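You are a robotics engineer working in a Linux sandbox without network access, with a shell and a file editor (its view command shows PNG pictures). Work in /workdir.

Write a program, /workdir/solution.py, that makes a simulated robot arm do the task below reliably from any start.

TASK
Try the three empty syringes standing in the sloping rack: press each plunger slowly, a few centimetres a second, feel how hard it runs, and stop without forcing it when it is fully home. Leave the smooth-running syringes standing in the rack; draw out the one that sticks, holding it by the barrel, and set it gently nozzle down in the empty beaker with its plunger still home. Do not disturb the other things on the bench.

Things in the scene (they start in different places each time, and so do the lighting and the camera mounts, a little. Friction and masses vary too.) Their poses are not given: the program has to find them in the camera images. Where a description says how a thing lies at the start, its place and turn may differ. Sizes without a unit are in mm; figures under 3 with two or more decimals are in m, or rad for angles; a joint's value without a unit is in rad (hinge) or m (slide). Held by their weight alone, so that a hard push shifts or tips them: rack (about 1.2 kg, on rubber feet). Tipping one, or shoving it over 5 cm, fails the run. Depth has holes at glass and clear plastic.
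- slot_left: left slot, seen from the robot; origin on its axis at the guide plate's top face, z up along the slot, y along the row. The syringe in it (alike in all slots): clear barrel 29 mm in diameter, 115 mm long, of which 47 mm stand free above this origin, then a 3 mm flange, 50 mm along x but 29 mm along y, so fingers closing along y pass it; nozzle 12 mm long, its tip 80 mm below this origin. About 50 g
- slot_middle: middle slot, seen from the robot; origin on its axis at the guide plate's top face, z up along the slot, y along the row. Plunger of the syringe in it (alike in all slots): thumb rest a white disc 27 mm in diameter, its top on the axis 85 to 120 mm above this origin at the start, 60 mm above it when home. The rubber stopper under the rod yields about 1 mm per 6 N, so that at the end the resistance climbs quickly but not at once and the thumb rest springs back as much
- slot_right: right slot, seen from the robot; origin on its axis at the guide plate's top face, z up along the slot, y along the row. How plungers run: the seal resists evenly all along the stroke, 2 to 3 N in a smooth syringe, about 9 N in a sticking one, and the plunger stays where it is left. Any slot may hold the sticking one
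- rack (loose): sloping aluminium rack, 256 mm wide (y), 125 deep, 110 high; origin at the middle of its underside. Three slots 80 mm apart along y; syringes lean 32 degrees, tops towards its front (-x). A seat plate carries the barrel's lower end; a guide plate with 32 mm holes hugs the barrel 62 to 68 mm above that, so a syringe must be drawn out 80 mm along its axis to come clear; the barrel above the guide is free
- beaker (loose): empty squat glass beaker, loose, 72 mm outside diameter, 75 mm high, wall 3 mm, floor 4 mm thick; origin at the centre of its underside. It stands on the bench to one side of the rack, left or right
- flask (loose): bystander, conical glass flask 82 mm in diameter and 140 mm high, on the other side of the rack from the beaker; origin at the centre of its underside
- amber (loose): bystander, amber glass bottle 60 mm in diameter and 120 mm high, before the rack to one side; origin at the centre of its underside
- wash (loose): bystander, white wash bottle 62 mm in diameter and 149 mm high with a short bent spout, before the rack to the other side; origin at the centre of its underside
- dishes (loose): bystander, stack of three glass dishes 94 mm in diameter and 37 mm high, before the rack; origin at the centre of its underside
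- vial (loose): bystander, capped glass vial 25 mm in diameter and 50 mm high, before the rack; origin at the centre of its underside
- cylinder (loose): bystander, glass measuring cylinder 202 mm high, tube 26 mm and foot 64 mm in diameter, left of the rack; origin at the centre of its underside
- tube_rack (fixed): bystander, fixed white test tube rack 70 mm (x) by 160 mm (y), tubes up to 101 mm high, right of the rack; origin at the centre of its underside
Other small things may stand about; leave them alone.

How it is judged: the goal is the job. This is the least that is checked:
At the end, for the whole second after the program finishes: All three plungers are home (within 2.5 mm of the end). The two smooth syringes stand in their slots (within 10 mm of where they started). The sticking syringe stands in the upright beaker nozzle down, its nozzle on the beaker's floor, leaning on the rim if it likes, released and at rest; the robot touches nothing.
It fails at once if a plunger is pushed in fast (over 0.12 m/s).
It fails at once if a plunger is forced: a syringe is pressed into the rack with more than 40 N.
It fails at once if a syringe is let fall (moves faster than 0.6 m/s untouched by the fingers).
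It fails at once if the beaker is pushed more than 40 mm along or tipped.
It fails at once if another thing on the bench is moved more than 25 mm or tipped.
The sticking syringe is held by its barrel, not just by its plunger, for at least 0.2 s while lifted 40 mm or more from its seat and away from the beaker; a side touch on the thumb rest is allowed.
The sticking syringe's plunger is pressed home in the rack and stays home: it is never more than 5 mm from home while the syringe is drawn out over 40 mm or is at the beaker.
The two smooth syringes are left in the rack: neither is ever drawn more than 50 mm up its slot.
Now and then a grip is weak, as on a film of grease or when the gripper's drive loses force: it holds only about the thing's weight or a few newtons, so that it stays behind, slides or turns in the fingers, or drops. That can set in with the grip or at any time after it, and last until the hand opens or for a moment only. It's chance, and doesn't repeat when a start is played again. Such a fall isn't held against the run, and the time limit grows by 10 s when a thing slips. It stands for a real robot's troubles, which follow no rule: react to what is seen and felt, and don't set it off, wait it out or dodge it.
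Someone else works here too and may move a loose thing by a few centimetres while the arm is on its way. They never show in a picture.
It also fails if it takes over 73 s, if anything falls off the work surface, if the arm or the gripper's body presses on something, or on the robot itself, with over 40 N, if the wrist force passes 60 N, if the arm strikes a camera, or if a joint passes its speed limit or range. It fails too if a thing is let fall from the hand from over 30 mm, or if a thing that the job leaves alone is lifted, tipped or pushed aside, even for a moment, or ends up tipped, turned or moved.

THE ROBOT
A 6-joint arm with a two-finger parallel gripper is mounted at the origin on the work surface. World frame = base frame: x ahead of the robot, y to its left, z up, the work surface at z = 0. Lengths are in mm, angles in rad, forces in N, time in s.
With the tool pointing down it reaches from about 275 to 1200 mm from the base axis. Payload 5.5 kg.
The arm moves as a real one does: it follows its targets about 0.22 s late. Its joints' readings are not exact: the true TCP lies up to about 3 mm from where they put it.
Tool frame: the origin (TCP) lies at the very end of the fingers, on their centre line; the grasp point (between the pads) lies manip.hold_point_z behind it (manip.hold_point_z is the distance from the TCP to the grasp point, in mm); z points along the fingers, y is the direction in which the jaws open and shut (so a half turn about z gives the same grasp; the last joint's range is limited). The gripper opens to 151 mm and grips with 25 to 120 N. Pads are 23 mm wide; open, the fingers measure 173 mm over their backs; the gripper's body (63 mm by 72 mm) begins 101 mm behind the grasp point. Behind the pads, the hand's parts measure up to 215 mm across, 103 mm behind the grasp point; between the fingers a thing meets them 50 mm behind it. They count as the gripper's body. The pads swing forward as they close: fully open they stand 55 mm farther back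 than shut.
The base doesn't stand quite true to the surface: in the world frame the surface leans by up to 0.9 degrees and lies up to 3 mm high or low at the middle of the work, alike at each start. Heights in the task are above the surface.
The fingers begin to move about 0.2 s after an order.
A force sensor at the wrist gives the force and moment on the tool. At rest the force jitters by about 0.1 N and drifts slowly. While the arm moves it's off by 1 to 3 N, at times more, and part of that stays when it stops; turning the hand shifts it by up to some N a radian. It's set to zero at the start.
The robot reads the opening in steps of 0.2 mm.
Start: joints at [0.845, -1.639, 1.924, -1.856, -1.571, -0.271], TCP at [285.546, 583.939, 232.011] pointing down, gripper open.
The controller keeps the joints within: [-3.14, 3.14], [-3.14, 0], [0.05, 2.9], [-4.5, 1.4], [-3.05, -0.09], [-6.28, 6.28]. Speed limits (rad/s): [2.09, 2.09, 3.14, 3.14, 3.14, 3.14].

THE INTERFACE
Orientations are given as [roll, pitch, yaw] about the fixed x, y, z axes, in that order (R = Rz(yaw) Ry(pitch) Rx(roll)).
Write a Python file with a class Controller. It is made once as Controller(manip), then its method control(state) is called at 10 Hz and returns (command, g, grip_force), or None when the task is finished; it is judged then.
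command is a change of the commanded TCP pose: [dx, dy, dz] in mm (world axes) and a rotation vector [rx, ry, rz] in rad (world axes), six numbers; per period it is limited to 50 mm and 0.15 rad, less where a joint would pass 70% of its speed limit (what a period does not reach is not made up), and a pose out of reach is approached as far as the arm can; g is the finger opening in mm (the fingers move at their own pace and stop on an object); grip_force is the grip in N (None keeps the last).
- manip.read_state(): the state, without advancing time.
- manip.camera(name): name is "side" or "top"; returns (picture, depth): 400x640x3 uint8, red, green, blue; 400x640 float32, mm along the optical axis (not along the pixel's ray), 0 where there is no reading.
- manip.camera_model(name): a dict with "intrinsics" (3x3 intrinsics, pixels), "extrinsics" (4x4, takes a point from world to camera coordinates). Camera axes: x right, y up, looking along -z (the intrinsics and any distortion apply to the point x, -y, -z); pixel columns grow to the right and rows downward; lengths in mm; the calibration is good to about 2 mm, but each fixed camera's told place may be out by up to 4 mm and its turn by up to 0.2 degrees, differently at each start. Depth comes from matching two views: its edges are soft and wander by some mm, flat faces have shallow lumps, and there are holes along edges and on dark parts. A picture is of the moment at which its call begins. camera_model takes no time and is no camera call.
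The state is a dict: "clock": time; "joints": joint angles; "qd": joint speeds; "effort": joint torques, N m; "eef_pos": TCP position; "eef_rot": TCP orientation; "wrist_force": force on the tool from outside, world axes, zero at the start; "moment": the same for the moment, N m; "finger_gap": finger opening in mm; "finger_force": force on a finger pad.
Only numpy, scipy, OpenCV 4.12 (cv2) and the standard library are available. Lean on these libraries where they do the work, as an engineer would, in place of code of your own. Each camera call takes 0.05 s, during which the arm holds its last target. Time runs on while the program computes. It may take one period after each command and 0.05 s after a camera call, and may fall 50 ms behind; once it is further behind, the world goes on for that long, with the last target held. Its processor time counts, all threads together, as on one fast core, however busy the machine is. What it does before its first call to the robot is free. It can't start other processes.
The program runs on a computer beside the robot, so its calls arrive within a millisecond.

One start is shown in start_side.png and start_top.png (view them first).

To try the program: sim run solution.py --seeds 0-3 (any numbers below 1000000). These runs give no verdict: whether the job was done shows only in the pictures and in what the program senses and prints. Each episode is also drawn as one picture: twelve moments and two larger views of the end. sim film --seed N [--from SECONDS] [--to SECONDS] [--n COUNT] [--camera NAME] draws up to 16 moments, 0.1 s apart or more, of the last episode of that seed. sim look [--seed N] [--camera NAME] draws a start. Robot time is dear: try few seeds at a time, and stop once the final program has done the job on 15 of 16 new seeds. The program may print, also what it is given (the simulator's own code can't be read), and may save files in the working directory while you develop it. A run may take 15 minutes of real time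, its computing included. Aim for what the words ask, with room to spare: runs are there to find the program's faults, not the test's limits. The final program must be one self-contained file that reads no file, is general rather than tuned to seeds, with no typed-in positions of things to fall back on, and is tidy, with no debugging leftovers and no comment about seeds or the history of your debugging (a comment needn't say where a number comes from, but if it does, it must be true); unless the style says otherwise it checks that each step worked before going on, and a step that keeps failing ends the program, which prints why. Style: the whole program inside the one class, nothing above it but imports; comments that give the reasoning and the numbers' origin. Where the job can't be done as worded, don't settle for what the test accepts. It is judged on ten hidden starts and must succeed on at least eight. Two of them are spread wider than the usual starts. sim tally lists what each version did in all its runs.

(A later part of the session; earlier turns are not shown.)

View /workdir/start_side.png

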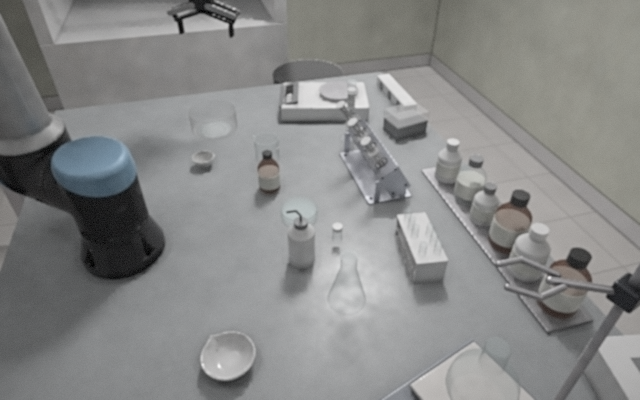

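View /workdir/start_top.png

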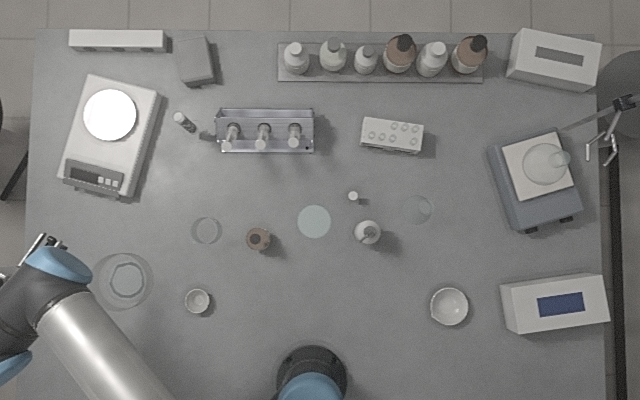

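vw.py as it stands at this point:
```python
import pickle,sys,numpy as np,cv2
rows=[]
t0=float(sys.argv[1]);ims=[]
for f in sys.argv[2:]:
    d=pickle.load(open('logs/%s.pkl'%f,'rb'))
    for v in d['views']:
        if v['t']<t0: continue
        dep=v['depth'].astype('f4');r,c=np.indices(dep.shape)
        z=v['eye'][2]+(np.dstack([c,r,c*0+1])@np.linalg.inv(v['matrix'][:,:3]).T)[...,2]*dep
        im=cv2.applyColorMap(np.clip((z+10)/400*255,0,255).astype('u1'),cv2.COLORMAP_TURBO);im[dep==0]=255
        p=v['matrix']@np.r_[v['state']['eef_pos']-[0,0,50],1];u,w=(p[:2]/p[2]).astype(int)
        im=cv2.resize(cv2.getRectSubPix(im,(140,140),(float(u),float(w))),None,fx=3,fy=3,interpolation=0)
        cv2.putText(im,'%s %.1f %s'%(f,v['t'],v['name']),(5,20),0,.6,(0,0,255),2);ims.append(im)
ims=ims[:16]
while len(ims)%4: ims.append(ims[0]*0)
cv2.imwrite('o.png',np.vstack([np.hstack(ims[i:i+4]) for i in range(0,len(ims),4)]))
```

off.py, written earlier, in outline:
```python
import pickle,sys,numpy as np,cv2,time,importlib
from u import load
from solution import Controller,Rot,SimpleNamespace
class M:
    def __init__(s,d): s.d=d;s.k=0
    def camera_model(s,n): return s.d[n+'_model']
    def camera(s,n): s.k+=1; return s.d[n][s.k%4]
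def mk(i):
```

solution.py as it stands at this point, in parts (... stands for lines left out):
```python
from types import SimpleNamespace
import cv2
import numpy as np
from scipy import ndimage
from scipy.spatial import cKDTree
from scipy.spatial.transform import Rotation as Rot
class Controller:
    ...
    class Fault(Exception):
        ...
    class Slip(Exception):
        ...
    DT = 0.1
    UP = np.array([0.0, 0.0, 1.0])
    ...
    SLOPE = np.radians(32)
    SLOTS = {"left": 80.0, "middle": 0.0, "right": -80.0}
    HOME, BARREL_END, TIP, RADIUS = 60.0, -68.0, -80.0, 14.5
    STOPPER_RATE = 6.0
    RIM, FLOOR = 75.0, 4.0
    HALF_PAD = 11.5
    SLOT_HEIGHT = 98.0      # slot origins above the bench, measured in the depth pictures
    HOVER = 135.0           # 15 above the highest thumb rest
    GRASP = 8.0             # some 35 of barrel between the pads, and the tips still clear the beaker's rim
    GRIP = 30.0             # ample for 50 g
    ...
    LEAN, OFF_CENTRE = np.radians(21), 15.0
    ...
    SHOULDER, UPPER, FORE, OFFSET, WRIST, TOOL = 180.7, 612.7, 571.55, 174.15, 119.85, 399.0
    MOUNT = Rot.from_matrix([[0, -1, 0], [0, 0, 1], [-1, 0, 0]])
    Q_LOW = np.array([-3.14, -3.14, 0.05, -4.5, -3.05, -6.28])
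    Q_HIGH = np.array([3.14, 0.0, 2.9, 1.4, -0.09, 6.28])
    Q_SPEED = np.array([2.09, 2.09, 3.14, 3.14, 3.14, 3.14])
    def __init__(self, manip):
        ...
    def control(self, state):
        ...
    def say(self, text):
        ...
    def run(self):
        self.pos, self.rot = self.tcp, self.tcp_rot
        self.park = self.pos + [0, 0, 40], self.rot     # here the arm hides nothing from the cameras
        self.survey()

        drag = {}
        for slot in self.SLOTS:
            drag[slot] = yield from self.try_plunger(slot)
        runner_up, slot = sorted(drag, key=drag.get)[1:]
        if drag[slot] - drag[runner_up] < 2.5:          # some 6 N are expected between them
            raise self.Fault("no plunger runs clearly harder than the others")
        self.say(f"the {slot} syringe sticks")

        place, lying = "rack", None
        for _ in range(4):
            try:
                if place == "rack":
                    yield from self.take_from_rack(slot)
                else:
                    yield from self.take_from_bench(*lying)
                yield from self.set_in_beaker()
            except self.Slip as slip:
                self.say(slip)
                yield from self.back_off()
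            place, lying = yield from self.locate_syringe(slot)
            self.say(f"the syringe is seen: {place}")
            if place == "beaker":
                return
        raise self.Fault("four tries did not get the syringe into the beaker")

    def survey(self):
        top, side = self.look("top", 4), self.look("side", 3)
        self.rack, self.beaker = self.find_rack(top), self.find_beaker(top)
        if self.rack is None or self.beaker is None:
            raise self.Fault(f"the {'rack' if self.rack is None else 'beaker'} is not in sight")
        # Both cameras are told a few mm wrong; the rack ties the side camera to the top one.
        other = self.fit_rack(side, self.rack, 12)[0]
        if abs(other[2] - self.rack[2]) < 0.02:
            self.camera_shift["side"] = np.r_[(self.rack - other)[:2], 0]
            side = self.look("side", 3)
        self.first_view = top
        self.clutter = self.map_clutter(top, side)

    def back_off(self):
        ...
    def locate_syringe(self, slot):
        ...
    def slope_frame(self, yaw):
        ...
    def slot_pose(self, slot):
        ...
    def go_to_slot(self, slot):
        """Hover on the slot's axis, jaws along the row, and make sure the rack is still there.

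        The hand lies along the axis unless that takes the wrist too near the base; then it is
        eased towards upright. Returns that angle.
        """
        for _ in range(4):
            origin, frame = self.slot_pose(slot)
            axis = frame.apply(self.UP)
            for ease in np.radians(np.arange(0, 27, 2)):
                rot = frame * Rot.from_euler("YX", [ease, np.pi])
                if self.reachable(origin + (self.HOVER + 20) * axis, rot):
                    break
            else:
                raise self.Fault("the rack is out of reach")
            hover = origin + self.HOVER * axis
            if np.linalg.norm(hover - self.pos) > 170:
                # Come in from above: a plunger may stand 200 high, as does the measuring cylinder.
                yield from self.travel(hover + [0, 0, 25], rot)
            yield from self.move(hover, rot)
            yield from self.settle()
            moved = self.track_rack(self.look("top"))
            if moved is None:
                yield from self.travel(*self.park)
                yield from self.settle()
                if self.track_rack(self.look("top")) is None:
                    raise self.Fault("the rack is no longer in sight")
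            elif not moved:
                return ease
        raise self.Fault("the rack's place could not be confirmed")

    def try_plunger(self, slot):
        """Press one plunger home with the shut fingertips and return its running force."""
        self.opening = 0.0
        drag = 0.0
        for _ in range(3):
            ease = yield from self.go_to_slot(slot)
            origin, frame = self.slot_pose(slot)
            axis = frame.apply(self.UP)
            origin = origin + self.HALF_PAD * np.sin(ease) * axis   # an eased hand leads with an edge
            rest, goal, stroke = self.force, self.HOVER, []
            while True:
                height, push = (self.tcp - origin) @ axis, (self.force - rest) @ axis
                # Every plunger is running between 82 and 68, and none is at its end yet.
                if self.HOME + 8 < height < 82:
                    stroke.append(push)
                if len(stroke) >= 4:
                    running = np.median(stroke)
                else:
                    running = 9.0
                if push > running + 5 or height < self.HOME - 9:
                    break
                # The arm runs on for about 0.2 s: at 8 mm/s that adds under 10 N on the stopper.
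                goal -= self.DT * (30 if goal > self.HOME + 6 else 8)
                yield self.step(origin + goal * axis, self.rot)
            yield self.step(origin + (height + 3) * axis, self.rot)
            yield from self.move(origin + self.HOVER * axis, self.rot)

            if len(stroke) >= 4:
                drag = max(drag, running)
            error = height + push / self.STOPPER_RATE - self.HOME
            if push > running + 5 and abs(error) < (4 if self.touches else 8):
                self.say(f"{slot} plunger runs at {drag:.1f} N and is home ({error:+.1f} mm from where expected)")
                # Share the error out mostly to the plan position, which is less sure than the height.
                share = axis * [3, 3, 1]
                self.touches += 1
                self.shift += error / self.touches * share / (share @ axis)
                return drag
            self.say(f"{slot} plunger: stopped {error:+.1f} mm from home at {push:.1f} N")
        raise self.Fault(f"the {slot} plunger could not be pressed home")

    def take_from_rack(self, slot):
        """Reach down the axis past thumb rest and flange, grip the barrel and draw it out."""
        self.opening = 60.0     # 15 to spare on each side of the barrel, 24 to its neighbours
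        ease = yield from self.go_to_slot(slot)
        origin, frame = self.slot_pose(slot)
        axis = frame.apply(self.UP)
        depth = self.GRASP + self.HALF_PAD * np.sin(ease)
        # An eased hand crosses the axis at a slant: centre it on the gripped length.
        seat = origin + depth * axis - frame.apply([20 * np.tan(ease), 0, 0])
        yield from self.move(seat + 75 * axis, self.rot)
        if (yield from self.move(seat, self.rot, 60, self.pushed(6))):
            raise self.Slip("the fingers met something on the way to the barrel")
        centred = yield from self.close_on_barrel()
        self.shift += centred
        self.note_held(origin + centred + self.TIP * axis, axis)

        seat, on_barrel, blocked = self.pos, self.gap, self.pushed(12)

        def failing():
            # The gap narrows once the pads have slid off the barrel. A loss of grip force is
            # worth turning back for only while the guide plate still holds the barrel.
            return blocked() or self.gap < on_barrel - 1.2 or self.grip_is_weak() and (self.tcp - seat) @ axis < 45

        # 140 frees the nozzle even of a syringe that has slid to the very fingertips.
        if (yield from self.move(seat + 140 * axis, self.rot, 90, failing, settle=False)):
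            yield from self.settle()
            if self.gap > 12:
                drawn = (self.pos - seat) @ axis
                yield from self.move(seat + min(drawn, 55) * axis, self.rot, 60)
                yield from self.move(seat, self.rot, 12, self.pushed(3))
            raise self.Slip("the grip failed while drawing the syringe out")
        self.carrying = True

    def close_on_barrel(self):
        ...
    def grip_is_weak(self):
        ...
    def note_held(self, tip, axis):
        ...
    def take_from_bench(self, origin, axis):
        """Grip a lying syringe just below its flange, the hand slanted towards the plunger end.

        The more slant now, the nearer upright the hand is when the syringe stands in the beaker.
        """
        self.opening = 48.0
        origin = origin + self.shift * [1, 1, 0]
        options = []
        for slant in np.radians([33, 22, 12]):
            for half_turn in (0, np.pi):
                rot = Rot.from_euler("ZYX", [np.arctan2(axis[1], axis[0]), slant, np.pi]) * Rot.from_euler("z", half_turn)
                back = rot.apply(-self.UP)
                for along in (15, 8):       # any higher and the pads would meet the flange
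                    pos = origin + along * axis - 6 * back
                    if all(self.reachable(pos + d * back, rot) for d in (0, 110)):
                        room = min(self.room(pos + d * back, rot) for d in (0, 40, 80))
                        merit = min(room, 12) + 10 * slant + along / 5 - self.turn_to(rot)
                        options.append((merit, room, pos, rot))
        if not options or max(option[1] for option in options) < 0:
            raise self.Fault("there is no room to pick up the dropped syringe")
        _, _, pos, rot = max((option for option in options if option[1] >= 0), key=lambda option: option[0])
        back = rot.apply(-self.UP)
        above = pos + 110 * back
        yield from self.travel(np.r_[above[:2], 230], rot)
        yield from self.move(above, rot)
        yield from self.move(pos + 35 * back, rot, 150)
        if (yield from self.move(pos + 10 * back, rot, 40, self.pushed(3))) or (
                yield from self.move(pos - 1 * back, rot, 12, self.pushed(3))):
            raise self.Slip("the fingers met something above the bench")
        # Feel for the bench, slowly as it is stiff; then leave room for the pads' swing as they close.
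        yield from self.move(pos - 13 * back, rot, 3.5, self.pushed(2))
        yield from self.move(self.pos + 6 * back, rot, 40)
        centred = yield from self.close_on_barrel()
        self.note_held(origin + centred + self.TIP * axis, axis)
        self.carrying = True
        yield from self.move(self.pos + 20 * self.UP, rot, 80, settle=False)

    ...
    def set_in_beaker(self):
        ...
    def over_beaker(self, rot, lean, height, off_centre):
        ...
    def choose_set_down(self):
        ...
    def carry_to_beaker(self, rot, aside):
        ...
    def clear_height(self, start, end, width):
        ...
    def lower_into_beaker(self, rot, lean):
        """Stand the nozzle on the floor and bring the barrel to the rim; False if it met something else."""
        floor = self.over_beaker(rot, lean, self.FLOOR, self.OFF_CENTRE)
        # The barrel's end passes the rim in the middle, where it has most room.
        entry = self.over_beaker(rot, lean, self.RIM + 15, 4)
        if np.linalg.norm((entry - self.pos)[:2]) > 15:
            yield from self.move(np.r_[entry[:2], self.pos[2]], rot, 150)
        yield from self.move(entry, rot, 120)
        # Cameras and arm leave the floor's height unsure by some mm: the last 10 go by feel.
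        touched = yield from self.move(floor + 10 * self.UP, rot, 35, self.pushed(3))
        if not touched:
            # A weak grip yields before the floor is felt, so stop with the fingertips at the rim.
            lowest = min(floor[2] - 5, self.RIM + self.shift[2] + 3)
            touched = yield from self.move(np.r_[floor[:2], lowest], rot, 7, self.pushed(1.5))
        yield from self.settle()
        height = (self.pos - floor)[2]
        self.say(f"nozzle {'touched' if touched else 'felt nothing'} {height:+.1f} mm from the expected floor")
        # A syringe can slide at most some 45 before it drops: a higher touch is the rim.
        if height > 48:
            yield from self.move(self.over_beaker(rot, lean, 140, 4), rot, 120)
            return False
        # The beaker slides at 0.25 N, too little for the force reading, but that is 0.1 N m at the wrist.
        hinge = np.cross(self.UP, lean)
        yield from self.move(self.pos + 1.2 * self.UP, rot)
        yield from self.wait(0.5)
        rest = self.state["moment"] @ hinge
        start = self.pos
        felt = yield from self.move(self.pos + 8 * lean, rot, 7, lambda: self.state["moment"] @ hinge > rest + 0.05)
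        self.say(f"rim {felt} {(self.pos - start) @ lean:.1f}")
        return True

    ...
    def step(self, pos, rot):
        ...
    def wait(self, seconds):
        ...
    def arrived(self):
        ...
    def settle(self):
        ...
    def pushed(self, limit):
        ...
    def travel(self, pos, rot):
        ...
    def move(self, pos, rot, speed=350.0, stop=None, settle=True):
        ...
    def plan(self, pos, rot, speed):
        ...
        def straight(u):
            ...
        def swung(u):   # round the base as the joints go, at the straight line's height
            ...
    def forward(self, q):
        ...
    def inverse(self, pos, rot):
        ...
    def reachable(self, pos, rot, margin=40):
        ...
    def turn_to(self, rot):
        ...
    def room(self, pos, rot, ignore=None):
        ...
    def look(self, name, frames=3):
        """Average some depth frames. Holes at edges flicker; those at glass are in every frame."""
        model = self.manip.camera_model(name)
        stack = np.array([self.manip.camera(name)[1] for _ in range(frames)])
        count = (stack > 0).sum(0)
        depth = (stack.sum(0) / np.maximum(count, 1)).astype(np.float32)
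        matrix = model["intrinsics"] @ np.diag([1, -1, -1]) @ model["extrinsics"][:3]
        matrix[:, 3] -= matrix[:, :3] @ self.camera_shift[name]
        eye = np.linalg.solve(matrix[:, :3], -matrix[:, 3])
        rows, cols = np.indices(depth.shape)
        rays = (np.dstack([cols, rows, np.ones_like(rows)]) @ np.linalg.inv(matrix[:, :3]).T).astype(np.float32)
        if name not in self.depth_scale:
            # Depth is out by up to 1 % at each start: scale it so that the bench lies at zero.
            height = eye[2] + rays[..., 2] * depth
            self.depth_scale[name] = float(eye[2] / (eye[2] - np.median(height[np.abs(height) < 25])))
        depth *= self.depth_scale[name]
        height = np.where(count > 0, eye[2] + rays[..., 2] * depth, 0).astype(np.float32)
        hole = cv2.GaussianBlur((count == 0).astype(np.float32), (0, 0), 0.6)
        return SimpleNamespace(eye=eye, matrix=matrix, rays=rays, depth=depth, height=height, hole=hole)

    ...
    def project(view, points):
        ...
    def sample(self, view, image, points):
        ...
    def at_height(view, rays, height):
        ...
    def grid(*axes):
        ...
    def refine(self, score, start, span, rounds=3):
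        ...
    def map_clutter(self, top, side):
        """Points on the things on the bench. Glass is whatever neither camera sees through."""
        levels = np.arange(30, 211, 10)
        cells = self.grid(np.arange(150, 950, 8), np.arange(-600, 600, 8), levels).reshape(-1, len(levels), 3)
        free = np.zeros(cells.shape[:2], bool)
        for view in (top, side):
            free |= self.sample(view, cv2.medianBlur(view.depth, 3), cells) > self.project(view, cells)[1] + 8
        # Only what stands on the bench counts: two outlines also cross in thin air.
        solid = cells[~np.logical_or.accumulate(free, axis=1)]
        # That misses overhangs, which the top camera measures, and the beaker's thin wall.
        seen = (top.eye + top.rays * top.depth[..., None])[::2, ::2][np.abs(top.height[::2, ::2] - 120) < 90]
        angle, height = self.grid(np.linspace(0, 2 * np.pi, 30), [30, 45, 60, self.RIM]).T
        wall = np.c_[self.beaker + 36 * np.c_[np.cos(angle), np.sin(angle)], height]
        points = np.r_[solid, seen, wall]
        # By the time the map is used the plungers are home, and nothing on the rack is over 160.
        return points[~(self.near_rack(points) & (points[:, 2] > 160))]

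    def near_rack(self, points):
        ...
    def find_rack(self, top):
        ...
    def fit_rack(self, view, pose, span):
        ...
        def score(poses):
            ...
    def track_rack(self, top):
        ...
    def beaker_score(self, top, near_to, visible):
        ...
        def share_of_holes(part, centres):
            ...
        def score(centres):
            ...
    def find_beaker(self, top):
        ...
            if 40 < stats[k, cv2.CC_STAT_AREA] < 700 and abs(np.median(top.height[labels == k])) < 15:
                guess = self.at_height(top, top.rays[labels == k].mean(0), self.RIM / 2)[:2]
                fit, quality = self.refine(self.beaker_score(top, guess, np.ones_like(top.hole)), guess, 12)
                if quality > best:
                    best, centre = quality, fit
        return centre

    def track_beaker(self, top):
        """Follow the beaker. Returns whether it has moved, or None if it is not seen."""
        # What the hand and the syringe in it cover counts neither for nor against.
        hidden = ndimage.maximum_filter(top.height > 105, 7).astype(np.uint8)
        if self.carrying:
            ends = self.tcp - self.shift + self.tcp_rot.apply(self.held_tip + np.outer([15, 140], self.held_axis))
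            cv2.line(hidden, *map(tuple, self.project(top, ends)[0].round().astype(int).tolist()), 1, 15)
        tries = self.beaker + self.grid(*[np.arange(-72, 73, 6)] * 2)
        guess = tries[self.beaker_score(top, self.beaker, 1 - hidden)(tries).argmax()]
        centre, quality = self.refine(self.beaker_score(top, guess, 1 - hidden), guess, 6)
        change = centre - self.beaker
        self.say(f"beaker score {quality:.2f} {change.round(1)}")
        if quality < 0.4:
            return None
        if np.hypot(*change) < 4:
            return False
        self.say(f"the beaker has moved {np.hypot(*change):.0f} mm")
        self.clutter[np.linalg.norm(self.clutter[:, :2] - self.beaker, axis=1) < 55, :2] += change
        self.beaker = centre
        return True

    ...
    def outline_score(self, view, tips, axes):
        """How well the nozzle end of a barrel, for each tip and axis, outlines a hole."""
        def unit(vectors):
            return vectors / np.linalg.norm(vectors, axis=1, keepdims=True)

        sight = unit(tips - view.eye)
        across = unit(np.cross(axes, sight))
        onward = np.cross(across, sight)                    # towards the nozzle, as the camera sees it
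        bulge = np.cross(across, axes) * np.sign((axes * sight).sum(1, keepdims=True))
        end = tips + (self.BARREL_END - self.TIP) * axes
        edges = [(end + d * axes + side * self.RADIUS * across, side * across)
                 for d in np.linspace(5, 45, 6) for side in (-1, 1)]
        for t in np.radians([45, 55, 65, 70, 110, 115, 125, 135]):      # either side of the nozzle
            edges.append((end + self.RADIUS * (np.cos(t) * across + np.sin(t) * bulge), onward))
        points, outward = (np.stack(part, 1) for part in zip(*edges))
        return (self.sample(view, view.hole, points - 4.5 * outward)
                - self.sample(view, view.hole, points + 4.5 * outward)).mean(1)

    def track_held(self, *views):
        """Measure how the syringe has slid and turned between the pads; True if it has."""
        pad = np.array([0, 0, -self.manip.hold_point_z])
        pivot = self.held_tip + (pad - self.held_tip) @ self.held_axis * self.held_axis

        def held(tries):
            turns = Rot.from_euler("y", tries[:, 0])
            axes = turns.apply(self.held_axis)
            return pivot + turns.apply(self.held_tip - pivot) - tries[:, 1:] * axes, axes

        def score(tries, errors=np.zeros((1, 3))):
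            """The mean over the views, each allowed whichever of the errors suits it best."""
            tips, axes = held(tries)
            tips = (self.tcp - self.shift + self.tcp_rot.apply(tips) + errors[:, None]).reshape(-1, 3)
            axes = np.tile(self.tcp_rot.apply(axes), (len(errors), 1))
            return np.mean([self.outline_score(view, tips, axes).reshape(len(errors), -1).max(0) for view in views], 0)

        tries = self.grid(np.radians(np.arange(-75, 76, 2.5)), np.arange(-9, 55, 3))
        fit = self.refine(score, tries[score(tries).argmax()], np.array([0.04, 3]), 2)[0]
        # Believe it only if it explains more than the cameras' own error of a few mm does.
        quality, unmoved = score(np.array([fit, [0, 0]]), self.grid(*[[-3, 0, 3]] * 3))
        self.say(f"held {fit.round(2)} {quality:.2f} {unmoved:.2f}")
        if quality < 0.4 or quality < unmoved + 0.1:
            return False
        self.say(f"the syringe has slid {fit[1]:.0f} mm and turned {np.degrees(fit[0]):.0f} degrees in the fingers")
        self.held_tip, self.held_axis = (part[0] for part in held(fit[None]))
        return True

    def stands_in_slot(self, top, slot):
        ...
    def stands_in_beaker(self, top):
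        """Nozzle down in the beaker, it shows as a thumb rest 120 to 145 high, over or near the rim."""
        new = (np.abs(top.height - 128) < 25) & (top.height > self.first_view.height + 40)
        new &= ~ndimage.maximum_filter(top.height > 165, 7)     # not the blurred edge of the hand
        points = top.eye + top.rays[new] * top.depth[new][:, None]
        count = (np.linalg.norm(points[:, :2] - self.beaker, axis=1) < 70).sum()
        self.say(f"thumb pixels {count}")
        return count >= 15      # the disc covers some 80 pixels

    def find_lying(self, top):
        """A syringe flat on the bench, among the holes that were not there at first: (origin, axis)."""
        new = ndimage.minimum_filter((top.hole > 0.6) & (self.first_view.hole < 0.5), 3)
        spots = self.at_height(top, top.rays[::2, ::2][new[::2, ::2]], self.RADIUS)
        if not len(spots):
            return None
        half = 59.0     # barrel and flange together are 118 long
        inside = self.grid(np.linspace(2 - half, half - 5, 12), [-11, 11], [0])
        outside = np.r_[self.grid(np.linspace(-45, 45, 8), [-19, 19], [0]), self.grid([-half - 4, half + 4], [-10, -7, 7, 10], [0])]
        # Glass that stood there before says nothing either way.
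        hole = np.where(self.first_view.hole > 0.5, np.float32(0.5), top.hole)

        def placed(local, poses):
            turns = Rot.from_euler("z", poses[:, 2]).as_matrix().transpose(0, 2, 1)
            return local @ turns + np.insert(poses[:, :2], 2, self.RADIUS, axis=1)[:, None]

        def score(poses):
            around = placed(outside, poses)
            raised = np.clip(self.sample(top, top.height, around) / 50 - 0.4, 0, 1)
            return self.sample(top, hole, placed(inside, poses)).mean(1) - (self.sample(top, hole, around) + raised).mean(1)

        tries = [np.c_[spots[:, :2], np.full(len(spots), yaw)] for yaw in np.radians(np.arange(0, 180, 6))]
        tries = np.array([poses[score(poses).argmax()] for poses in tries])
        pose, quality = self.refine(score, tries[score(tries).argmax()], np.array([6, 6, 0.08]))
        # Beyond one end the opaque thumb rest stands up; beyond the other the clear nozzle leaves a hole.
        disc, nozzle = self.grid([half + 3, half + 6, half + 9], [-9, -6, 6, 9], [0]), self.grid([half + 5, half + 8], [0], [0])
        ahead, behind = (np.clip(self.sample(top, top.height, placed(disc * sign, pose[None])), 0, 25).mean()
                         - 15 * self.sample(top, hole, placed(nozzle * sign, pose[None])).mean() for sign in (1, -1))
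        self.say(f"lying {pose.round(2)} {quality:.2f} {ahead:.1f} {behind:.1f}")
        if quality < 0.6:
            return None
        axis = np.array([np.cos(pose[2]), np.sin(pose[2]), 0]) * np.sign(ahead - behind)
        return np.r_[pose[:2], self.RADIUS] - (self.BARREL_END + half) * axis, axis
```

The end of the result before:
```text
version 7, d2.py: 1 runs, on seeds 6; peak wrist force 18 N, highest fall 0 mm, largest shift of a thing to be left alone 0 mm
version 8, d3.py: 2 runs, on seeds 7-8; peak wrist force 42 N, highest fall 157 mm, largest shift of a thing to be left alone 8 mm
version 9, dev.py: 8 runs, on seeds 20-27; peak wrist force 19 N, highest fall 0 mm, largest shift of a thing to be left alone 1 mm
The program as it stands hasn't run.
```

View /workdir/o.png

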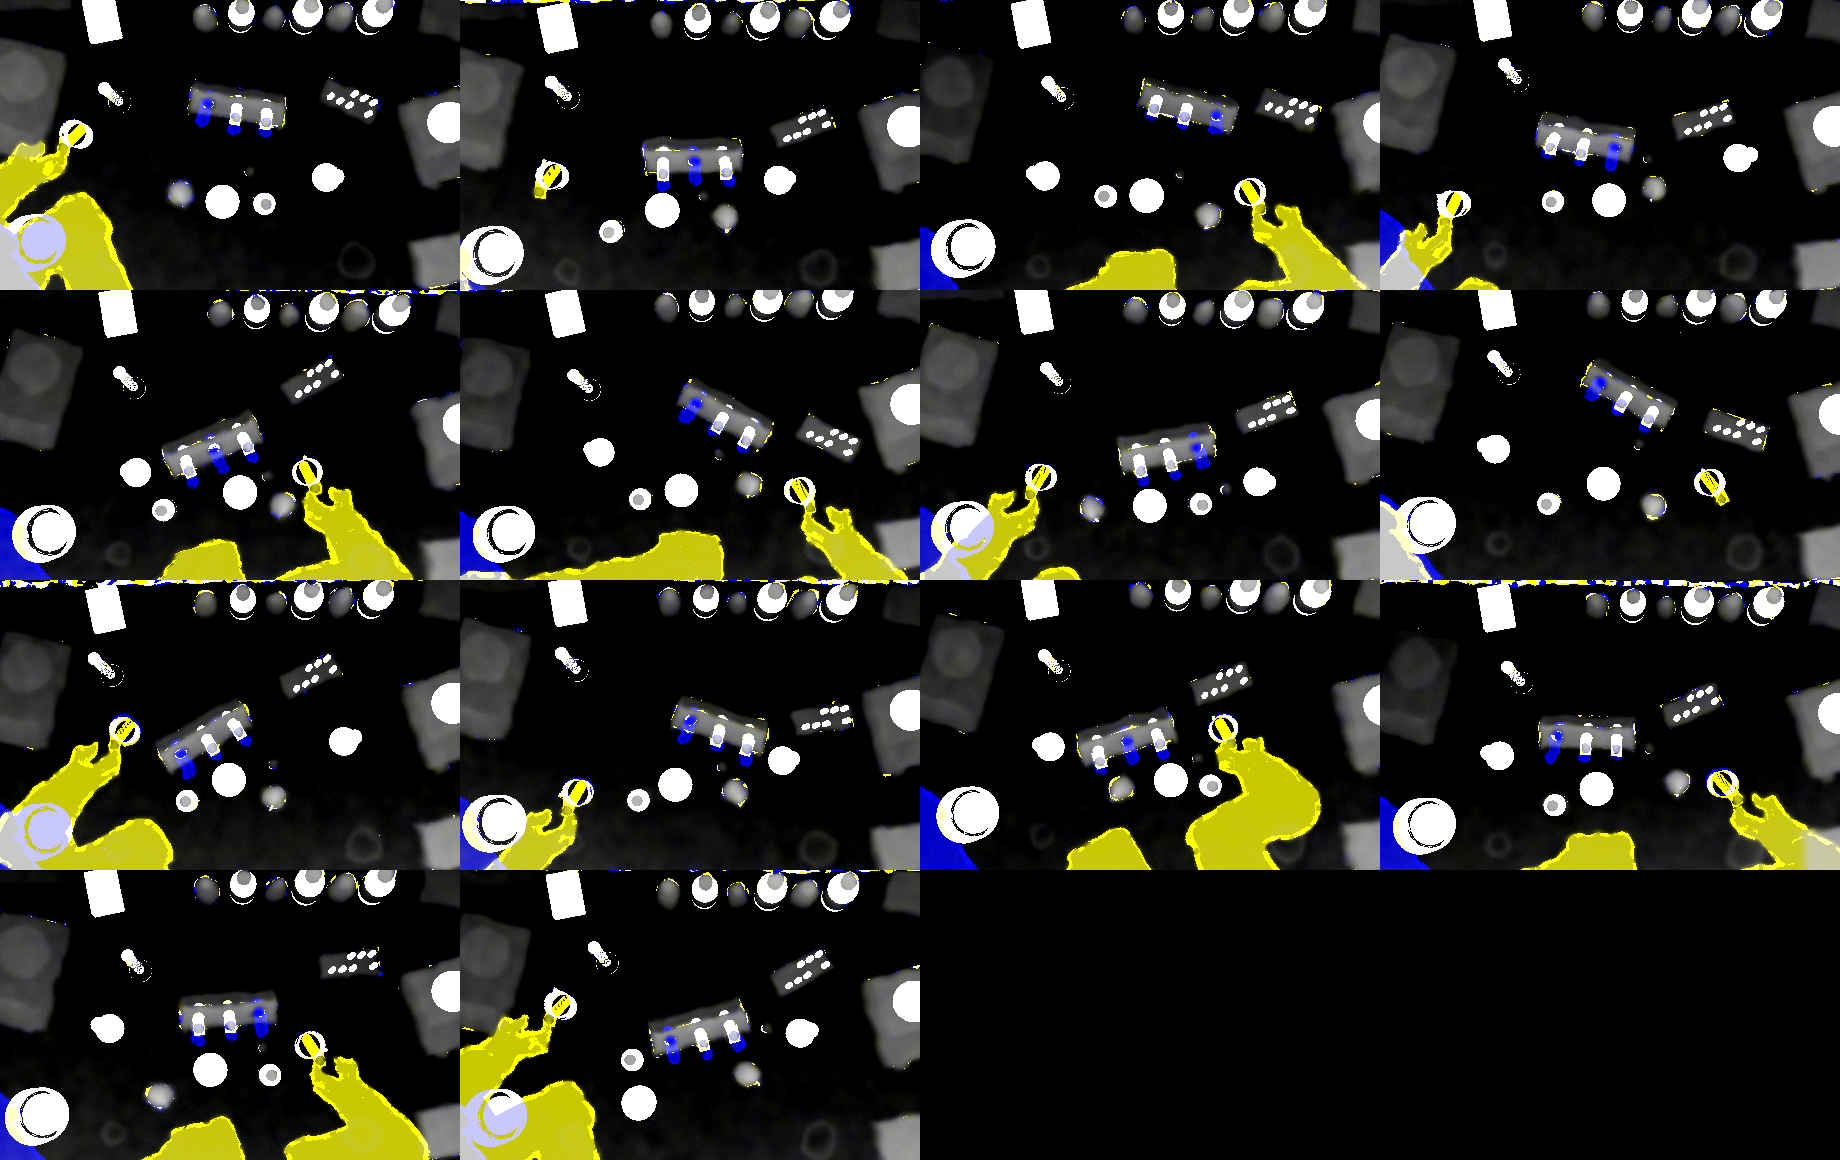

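```bash
cd /workdir; python3 - <<'E'
import re
s=open('solution.py').read()
def rep(a,b):
    global s
    assert s.count(a)==1,a
    s=s.replace(a,b)
def between(a,b,new):
    global s
    i=s.index(a);j=s.index(b,i);s=s[:i]+new+s[j:]
rep('''        yield from self.move(entry, rot, 120)
''','''        yield from self.move(entry, rot, 120)
        yield from self.settle()
        if self.track_beaker(self.look("top"), 8):
            return False
''')
rep("def track_beaker(self, top):","def track_beaker(self, top, least=4.0):")
rep("if np.hypot(*change) < 4:","if np.hypot(*change) < least:")
rep('"""Follow the beaker. Returns whether it has moved, or None if it is not seen."""','"""Follow the beaker. Returns whether it has moved this far at least, or None if it is not seen."""')
rep("bring the barrel to the rim; False if it met something else.","bring the barrel to the rim; False if it has to start over.")
between("        def failing():","        self.carrying = True\n\n    def close_on",'''        def drawn():
            return (self.tcp - seat) @ axis

        def failing():
            # Turning back makes sense while the guide plate still holds the barrel: for 68 of the
            # way, less the arm's run-on, or 40 more once the pads have slid off it (the gap narrows).
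            return (blocked() or self.gap < 12 or (self.gap < on_barrel - 1.2 and drawn() < 85)
                    or (self.grip_is_weak() and drawn() < 45))

        # 140 frees the nozzle even of a syringe that has slid to the very fingertips.
        if (yield from self.move(seat + 140 * axis, self.rot, 90, failing, settle=False)):
            yield from self.settle()
            # What still hangs in the fingers is lowered to its seat, not dropped there.
            if self.gap > 12 and not (yield from self.move(seat + min(drawn(), 55) * axis, self.rot, 40, self.pushed(4))):
                yield from self.move(seat, self.rot, 12, self.pushed(3))
            raise self.Slip("the grip failed while drawing the syringe out")
''')
rep('''                if len(stroke) >= 4:
                    running = np.median(stroke)
                else:
                    running = 9.0
''','''                running = np.median(stroke) if len(stroke) >= 4 else 9.0    # until known, allow for sticking
''')
rep('''        start = self.pos
        felt = yield from self.move(self.pos + 8''','''        yield from self.move(self.pos + 8''')
rep('''        self.say(f"nozzle {'touched' if touched else 'felt nothing'} {height:+.1f} mm from the expected floor")
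''','''        self.say(f"the nozzle {'touched' if touched else 'stopped untouched'} {height:+.1f} mm from the expected floor")
''')
rep('''        count = (np.linalg.norm(points[:, :2] - self.beaker, axis=1) < 70).sum()
''','')
rep("return count >= 15      # the disc covers some 80 pixels","return (np.linalg.norm(points[:, :2] - self.beaker, axis=1) < 70).sum() >= 15   # of the disc's 80 or so")
rep("self.say(f\"the syringe is seen: {place}\")","self.say(f\"the syringe is seen {'on' if place == 'bench' else 'in'} the {place}\")")
rep("self.say(slip)","self.say(str(slip))")
rep("pos - 1 * back","pos - back")
s=re.sub(r'\n *self\.say\(f"(rack score|beaker score|held |lying |thumb pixels|rim |resync).*','',s)
open('solution.py','w').write(s)
E
awk 'length>120{print FNR": "length}' solution.py
mk(){ cat solution.py tail.txt inj.txt > $1.py; printf "$2\n" >> $1.py; }
mk d3 "    MODE='drop'\n    DROP=staticmethod(lambda b:[b[0]+150,b[1]*1.1] if b[0]<450 else [b[0]-130,b[1]*1.0])"
sed -i 's/np.arange(0, 27, 2)/np.arange(14, 27, 2)/' d3.py; sim run d3.py --seeds 9-11; sim tally | tail -2
```

```text
264: 122
324: 122
845: 132
856: 124
862: 128
seed 9: ran (66.66 s, 0.41 s of it while the program computed)
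  peaks (forces smoothed over 0.04 s; joint_speed as a share of its limit): {'wrist_N': 16.53, 'joint_speed': 0.5}
  printed:
    /workdir/logs/19107.pkl
    [  7.9 s] left plunger runs at 2.8 N and is home (-0.2 mm from where expected)
    [ 13.8 s] middle plunger runs at 8.8 N and is home (-0.5 mm from where expected)
    [ 19.3 s] right plunger runs at 1.5 N and is home (-0.4 mm from where expected)
    [ 19.3 s] the middle syringe sticks
    [ 30.6 s] the syringe dropped from the fingers
    [ 34.9 s] the syringe is seen on the bench
    [ 51.4 s] the syringe has slid 6 mm and turned -13 degrees in the fingers
    [ 53.1 s] the syringe has slid -13 mm and turned 10 degrees in the fingers
    [ 60.9 s] the nozzle touched -1.4 mm from the expected floor
    [ 65.2 s] the syringe is seen in the beaker
seed 10: ran (65.2 s, 0.25 s of it while the program computed)
  peaks (forces smoothed over 0.04 s; joint_speed as a share of its limit): {'wrist_N': 18.11, 'joint_speed': 0.55}
  printed:
    /workdir/logs/43672.pkl
    [  8.2 s] left plunger runs at 8.9 N and is home (-1.7 mm from where expected)
    [ 13.9 s] middle plunger runs at 2.2 N and is home (+0.1 mm from where expected)
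    [ 19.5 s] right plunger runs at 2.7 N and is home (+0.1 mm from where expected)
    [ 19.5 s] the left syringe sticks
    [ 32.2 s] the syringe dropped from the fingers
    [ 36.4 s] the syringe is seen on the bench
    [ 59.0 s] the nozzle touched +0.5 mm from the expected floor
    [ 63.8 s] the syringe is seen in the beaker
seed 11: ran (62.25 s, 0.2 s of it while the program computed)
  peaks (forces smoothed over 0.04 s; joint_speed as a share of its limit): {'wrist_N': 18.16, 'joint_speed': 0.4}
  printed:
    /workdir/logs/27930.pkl
    [  8.5 s] left plunger runs at 2.1 N and is home (-2.8 mm from where expected)
    [ 14.2 s] middle plunger runs at 3.0 N and is home (-0.1 mm from where expected)
    [ 20.0 s] right plunger runs at 9.0 N and is home (-0.2 mm from where expected)
    [ 20.0 s] the right syringe sticks
    [ 31.4 s] the syringe dropped from the fingers
    [ 34.6 s] the syringe is seen on the bench
    [ 55.9 s] the nozzle touched +2.0 mm from the expected floor
    [ 60.8 s] the syringe is seen in the beaker
seed 9 drawn, picture: /workdir/pics/film_35_9.png
seed 10 drawn, picture: /workdir/pics/film_35_10.png
seed 11 drawn, picture: /workdir/pics/film_35_11.png
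3 run
version 10, d3.py: 3 runs, on seeds 9-11; peak wrist force 18 N, highest fall 147 mm, largest shift of a thing to be left alone 26 mm
The program as it stands hasn't run.
```

```bash
cd /workdir; wc -l solution.py; cat > df2.py <<'E'
import pickle,sys,numpy as np,cv2
rows=[]
for f in sys.argv[1:]:
    d=pickle.load(open('logs/%s.pkl'%f,'rb'));v=[x for x in d['views'] if x['name']=='top'];a=v[0]['depth'].astype('f4')
    g=lambda x:np.where(x==0,255,np.clip((np.median(a)-x)*1.5,0,200)).astype('u1')
    w=[x for x in v if x['t']>30];r=[]
    for x in (w[1],w[2],w[-1]):
        b=x['depth'].astype('f4');r.append(np.dstack([g(a),g(b),g(b)])[60:360,90:550])
    rows.append(np.hstack(r))
cv2.imwrite('o.png',cv2.resize(np.vstack(rows),None,fx=1.4,fy=1.4))
E
python3 df2.py 19107 43672 27930; python3 vw.py 50 19107 && cp o.png o2.png; python3 df2.py 19107 43672 27930
```

View /workdir/o.png

View /workdir/o2.png

```text
868 solution.py
```

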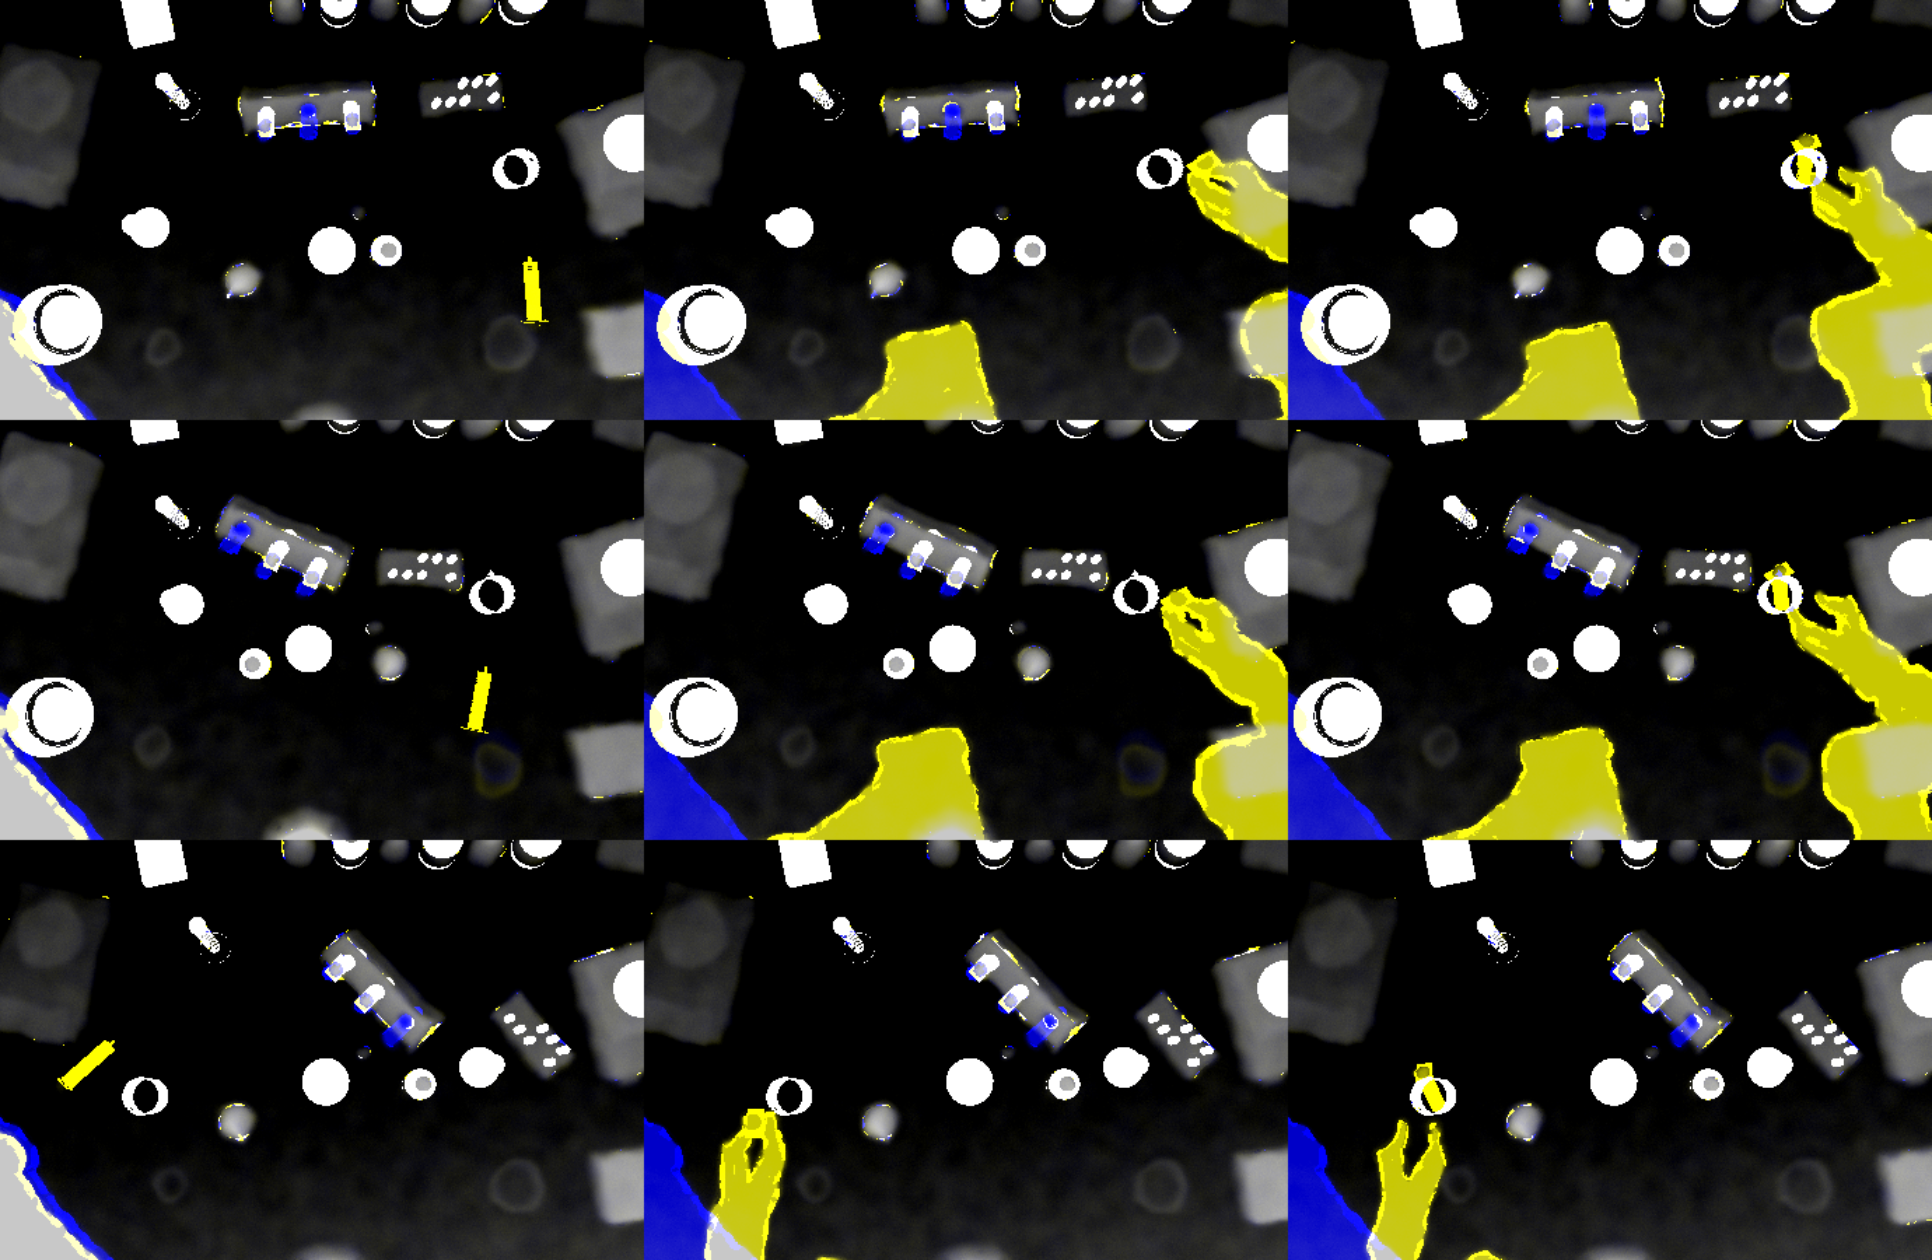

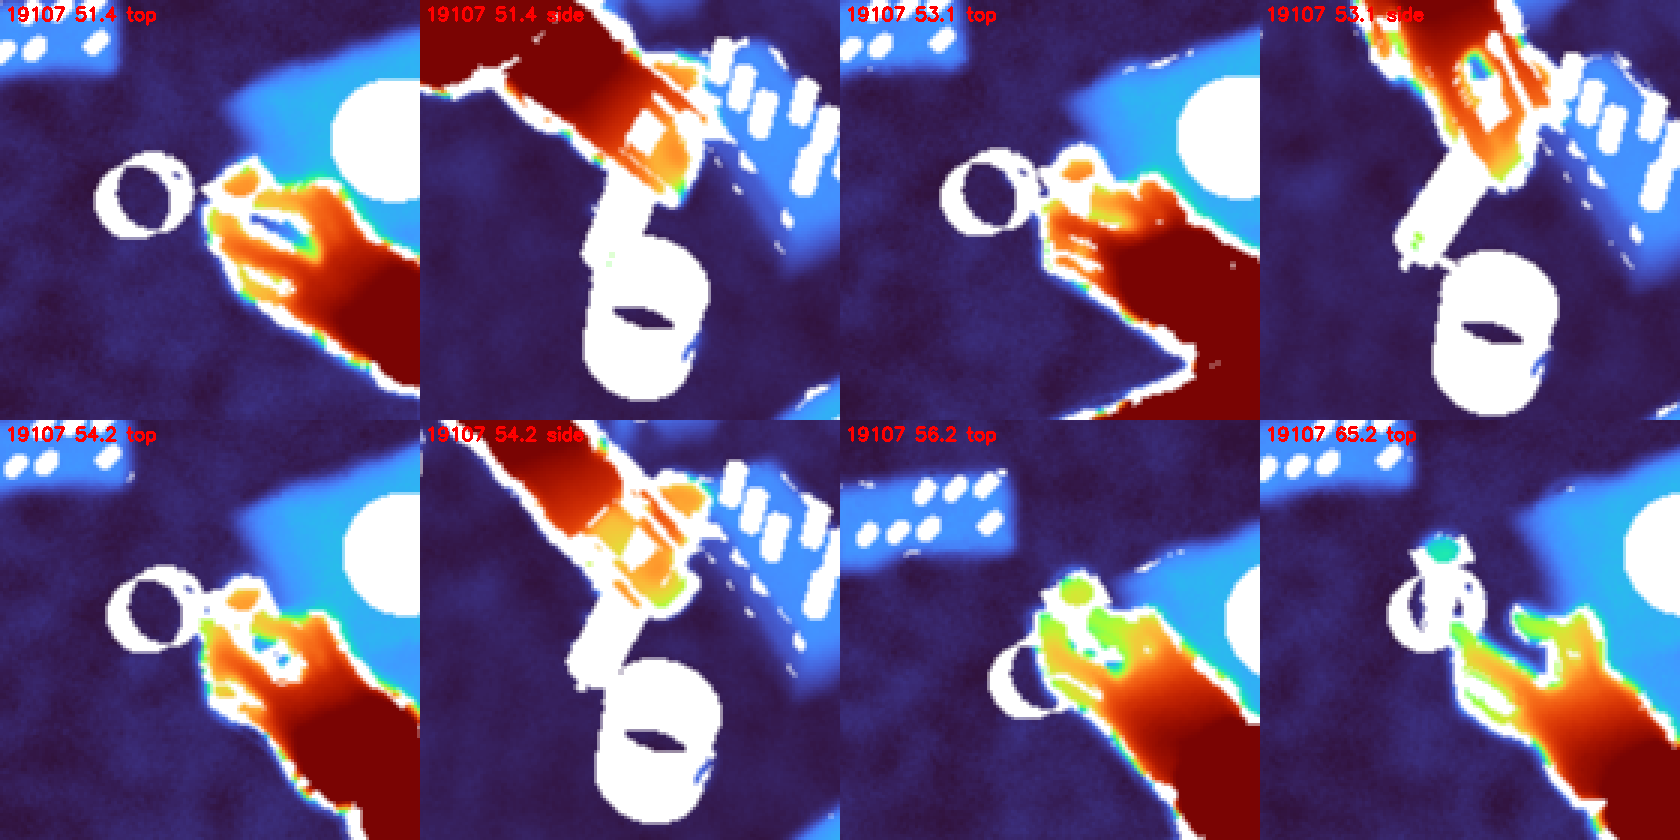

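```bash
cd /workdir; python3 - <<'E'
s=open('solution.py').read()
def rep(a,b):
    global s
    assert s.count(a)==1,a
    s=s.replace(a,b)
def between(a,b,new):
    global s
    i=s.index(a);j=s.index(b,i);s=s[:i]+new+s[j:]
rep("self.first_view = top","self.first = {\"top\": top, \"side\": side}")
s=s.replace("self.first_view.",'self.first["top"].')
rep("return SimpleNamespace(eye=eye,","return SimpleNamespace(name=name, eye=eye,")
between("        return (self.sample(view, view.hole, points - 4.5","    def track_held",'''        within, without = points - 4.5 * outward, points + 4.5 * outward
        contrast = self.sample(view, view.hole, within) - self.sample(view, view.hole, without)
        # In front of other glass the outline cannot be seen, and that glass's own must not count.
        glass = self.first[view.name].hole
        usable = 1 - np.maximum(self.sample(view, glass, within), self.sample(view, glass, without))
        return (contrast * usable).sum(1) / (usable.sum(1) + 2)

''')
rep('''            return np.mean([self.outline_score(view, tips, axes).reshape(len(errors), -1).max(0) for view in views], 0)
''','''            scores = [self.outline_score(view, tips, axes).reshape(len(errors), -1).max(0) for view in views]
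            return np.mean(scores, 0) - 0.001 * np.abs(tries[:, 1])     # if the end is hidden, assume no slide
''')
rep("if quality < 0.4 or quality < unmoved + 0.1:","if quality < 0.3 or quality < unmoved + 0.1:")
rep("[np.abs(top.height[::2, ::2] - 120) < 90]","\n        seen = seen[(seen[..., 2] > 15) & (seen[..., 2] < 210)]")
open('solution.py','w').write(s)
E
cat > t3.py <<'E'
from off import *
for f in '33213 6926 93684 40213 14604 34146 39873 30201 19107 43672 27930'.split():
    d=pickle.load(open('logs/%s.pkl'%f,'rb'));V=d['views']
    def vv(v):
        x=view(v);x.name=v['name'];return x
    c=Controller(M(None));c.state=V[0]['state'];c.say=lambda t:None;c.first={'top':vv(V[0]),'side':vv(V[1])};b=c.find_beaker(c.first['top'])
    k=[i for i,v in enumerate(V) if v['name']=='side' and v['t']>25][0];top,side=vv(V[k-1]),vv(V[k])
    st=V[k]['state'];c.tcp=st['eef_pos'];c.tcp_rot=Rot.from_euler('xyz',st['eef_rot']);bk=c.tcp_rot.apply([0,0,-1])[:2]
    c.shift=np.r_[c.tcp[:2]-b-35*bk/np.linalg.norm(bk),0];tip,ax=V[k]['held'];out=[]
    for turn,slide in((0,0),(0,15),(0,35),(.3,0),(-.5,10)):
        piv=tip+(np.array([0,0,-18])-tip)@ax*ax;T=Rot.from_euler('y',-turn)
        c.held_axis=T.apply(ax);c.held_tip=piv+T.apply(tip+slide*ax-piv)
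        r=c.track_held(top,side);e=c.held_tip-tip;out.append('%s %3.0f %3.0f'%('Y' if r else 'n',e[0],e[2]))
    print(f,c.shift,' | '.join(out))
E
python3 t3.py
```

```text
33213 [2.75 3.88 0.  ] n   0   0 | Y  -2   0 | Y  -2   0 | Y  -2   0 | Y  -2   0
6926 [-1.65 -0.05  0.  ] Y -12  -2 | Y -12  -2 | Y -12  -2 | Y -12  -3 | Y -12  -3
93684 [3.21 2.05 0.  ] n   0   0 | Y  -4  -2 | Y  -4  -2 | Y  -4  -1 | Y  -4  -1
40213 [1.1  3.34 0.  ] n   0   0 | Y  -1   1 | Y  -1   1 | Y  -1   1 | Y  -1   1
14604 [ 2.53 -3.39  0.  ] n   0   0 | n  -0 -15 | Y  -3  -3 | Y  -3  -3 | Y  -2  -4
34146 [4.55 0.63 0.  ] n   0   0 | Y  -4  -0 | Y  -4  -0 | Y  -4  -0 | Y  -3  -0
39873 [2.27 0.47 0.  ] n   0   0 | Y   3  -2 | Y   3  -2 | Y   3  -1 | Y   4  -2
30201 [1.08 2.62 0.  ] Y -16   2 | Y -16   2 | Y -16   2 | Y -16   2 | Y -15   0
19107 [0.5  0.07 0.  ] Y -14  19 | n -13  -8 | Y -14  19 | n -20  23 | Y -16  21
43672 [2.19 1.27 0.  ] n   0   0 | Y   1  25 | Y   1  25 | n -20  23 | Y  -1  24
27930 [5.2  0.72 0.  ] n   0   0 | Y  -2   2 | Y  -2   2 | Y  -2   2 | Y  -1   1
```

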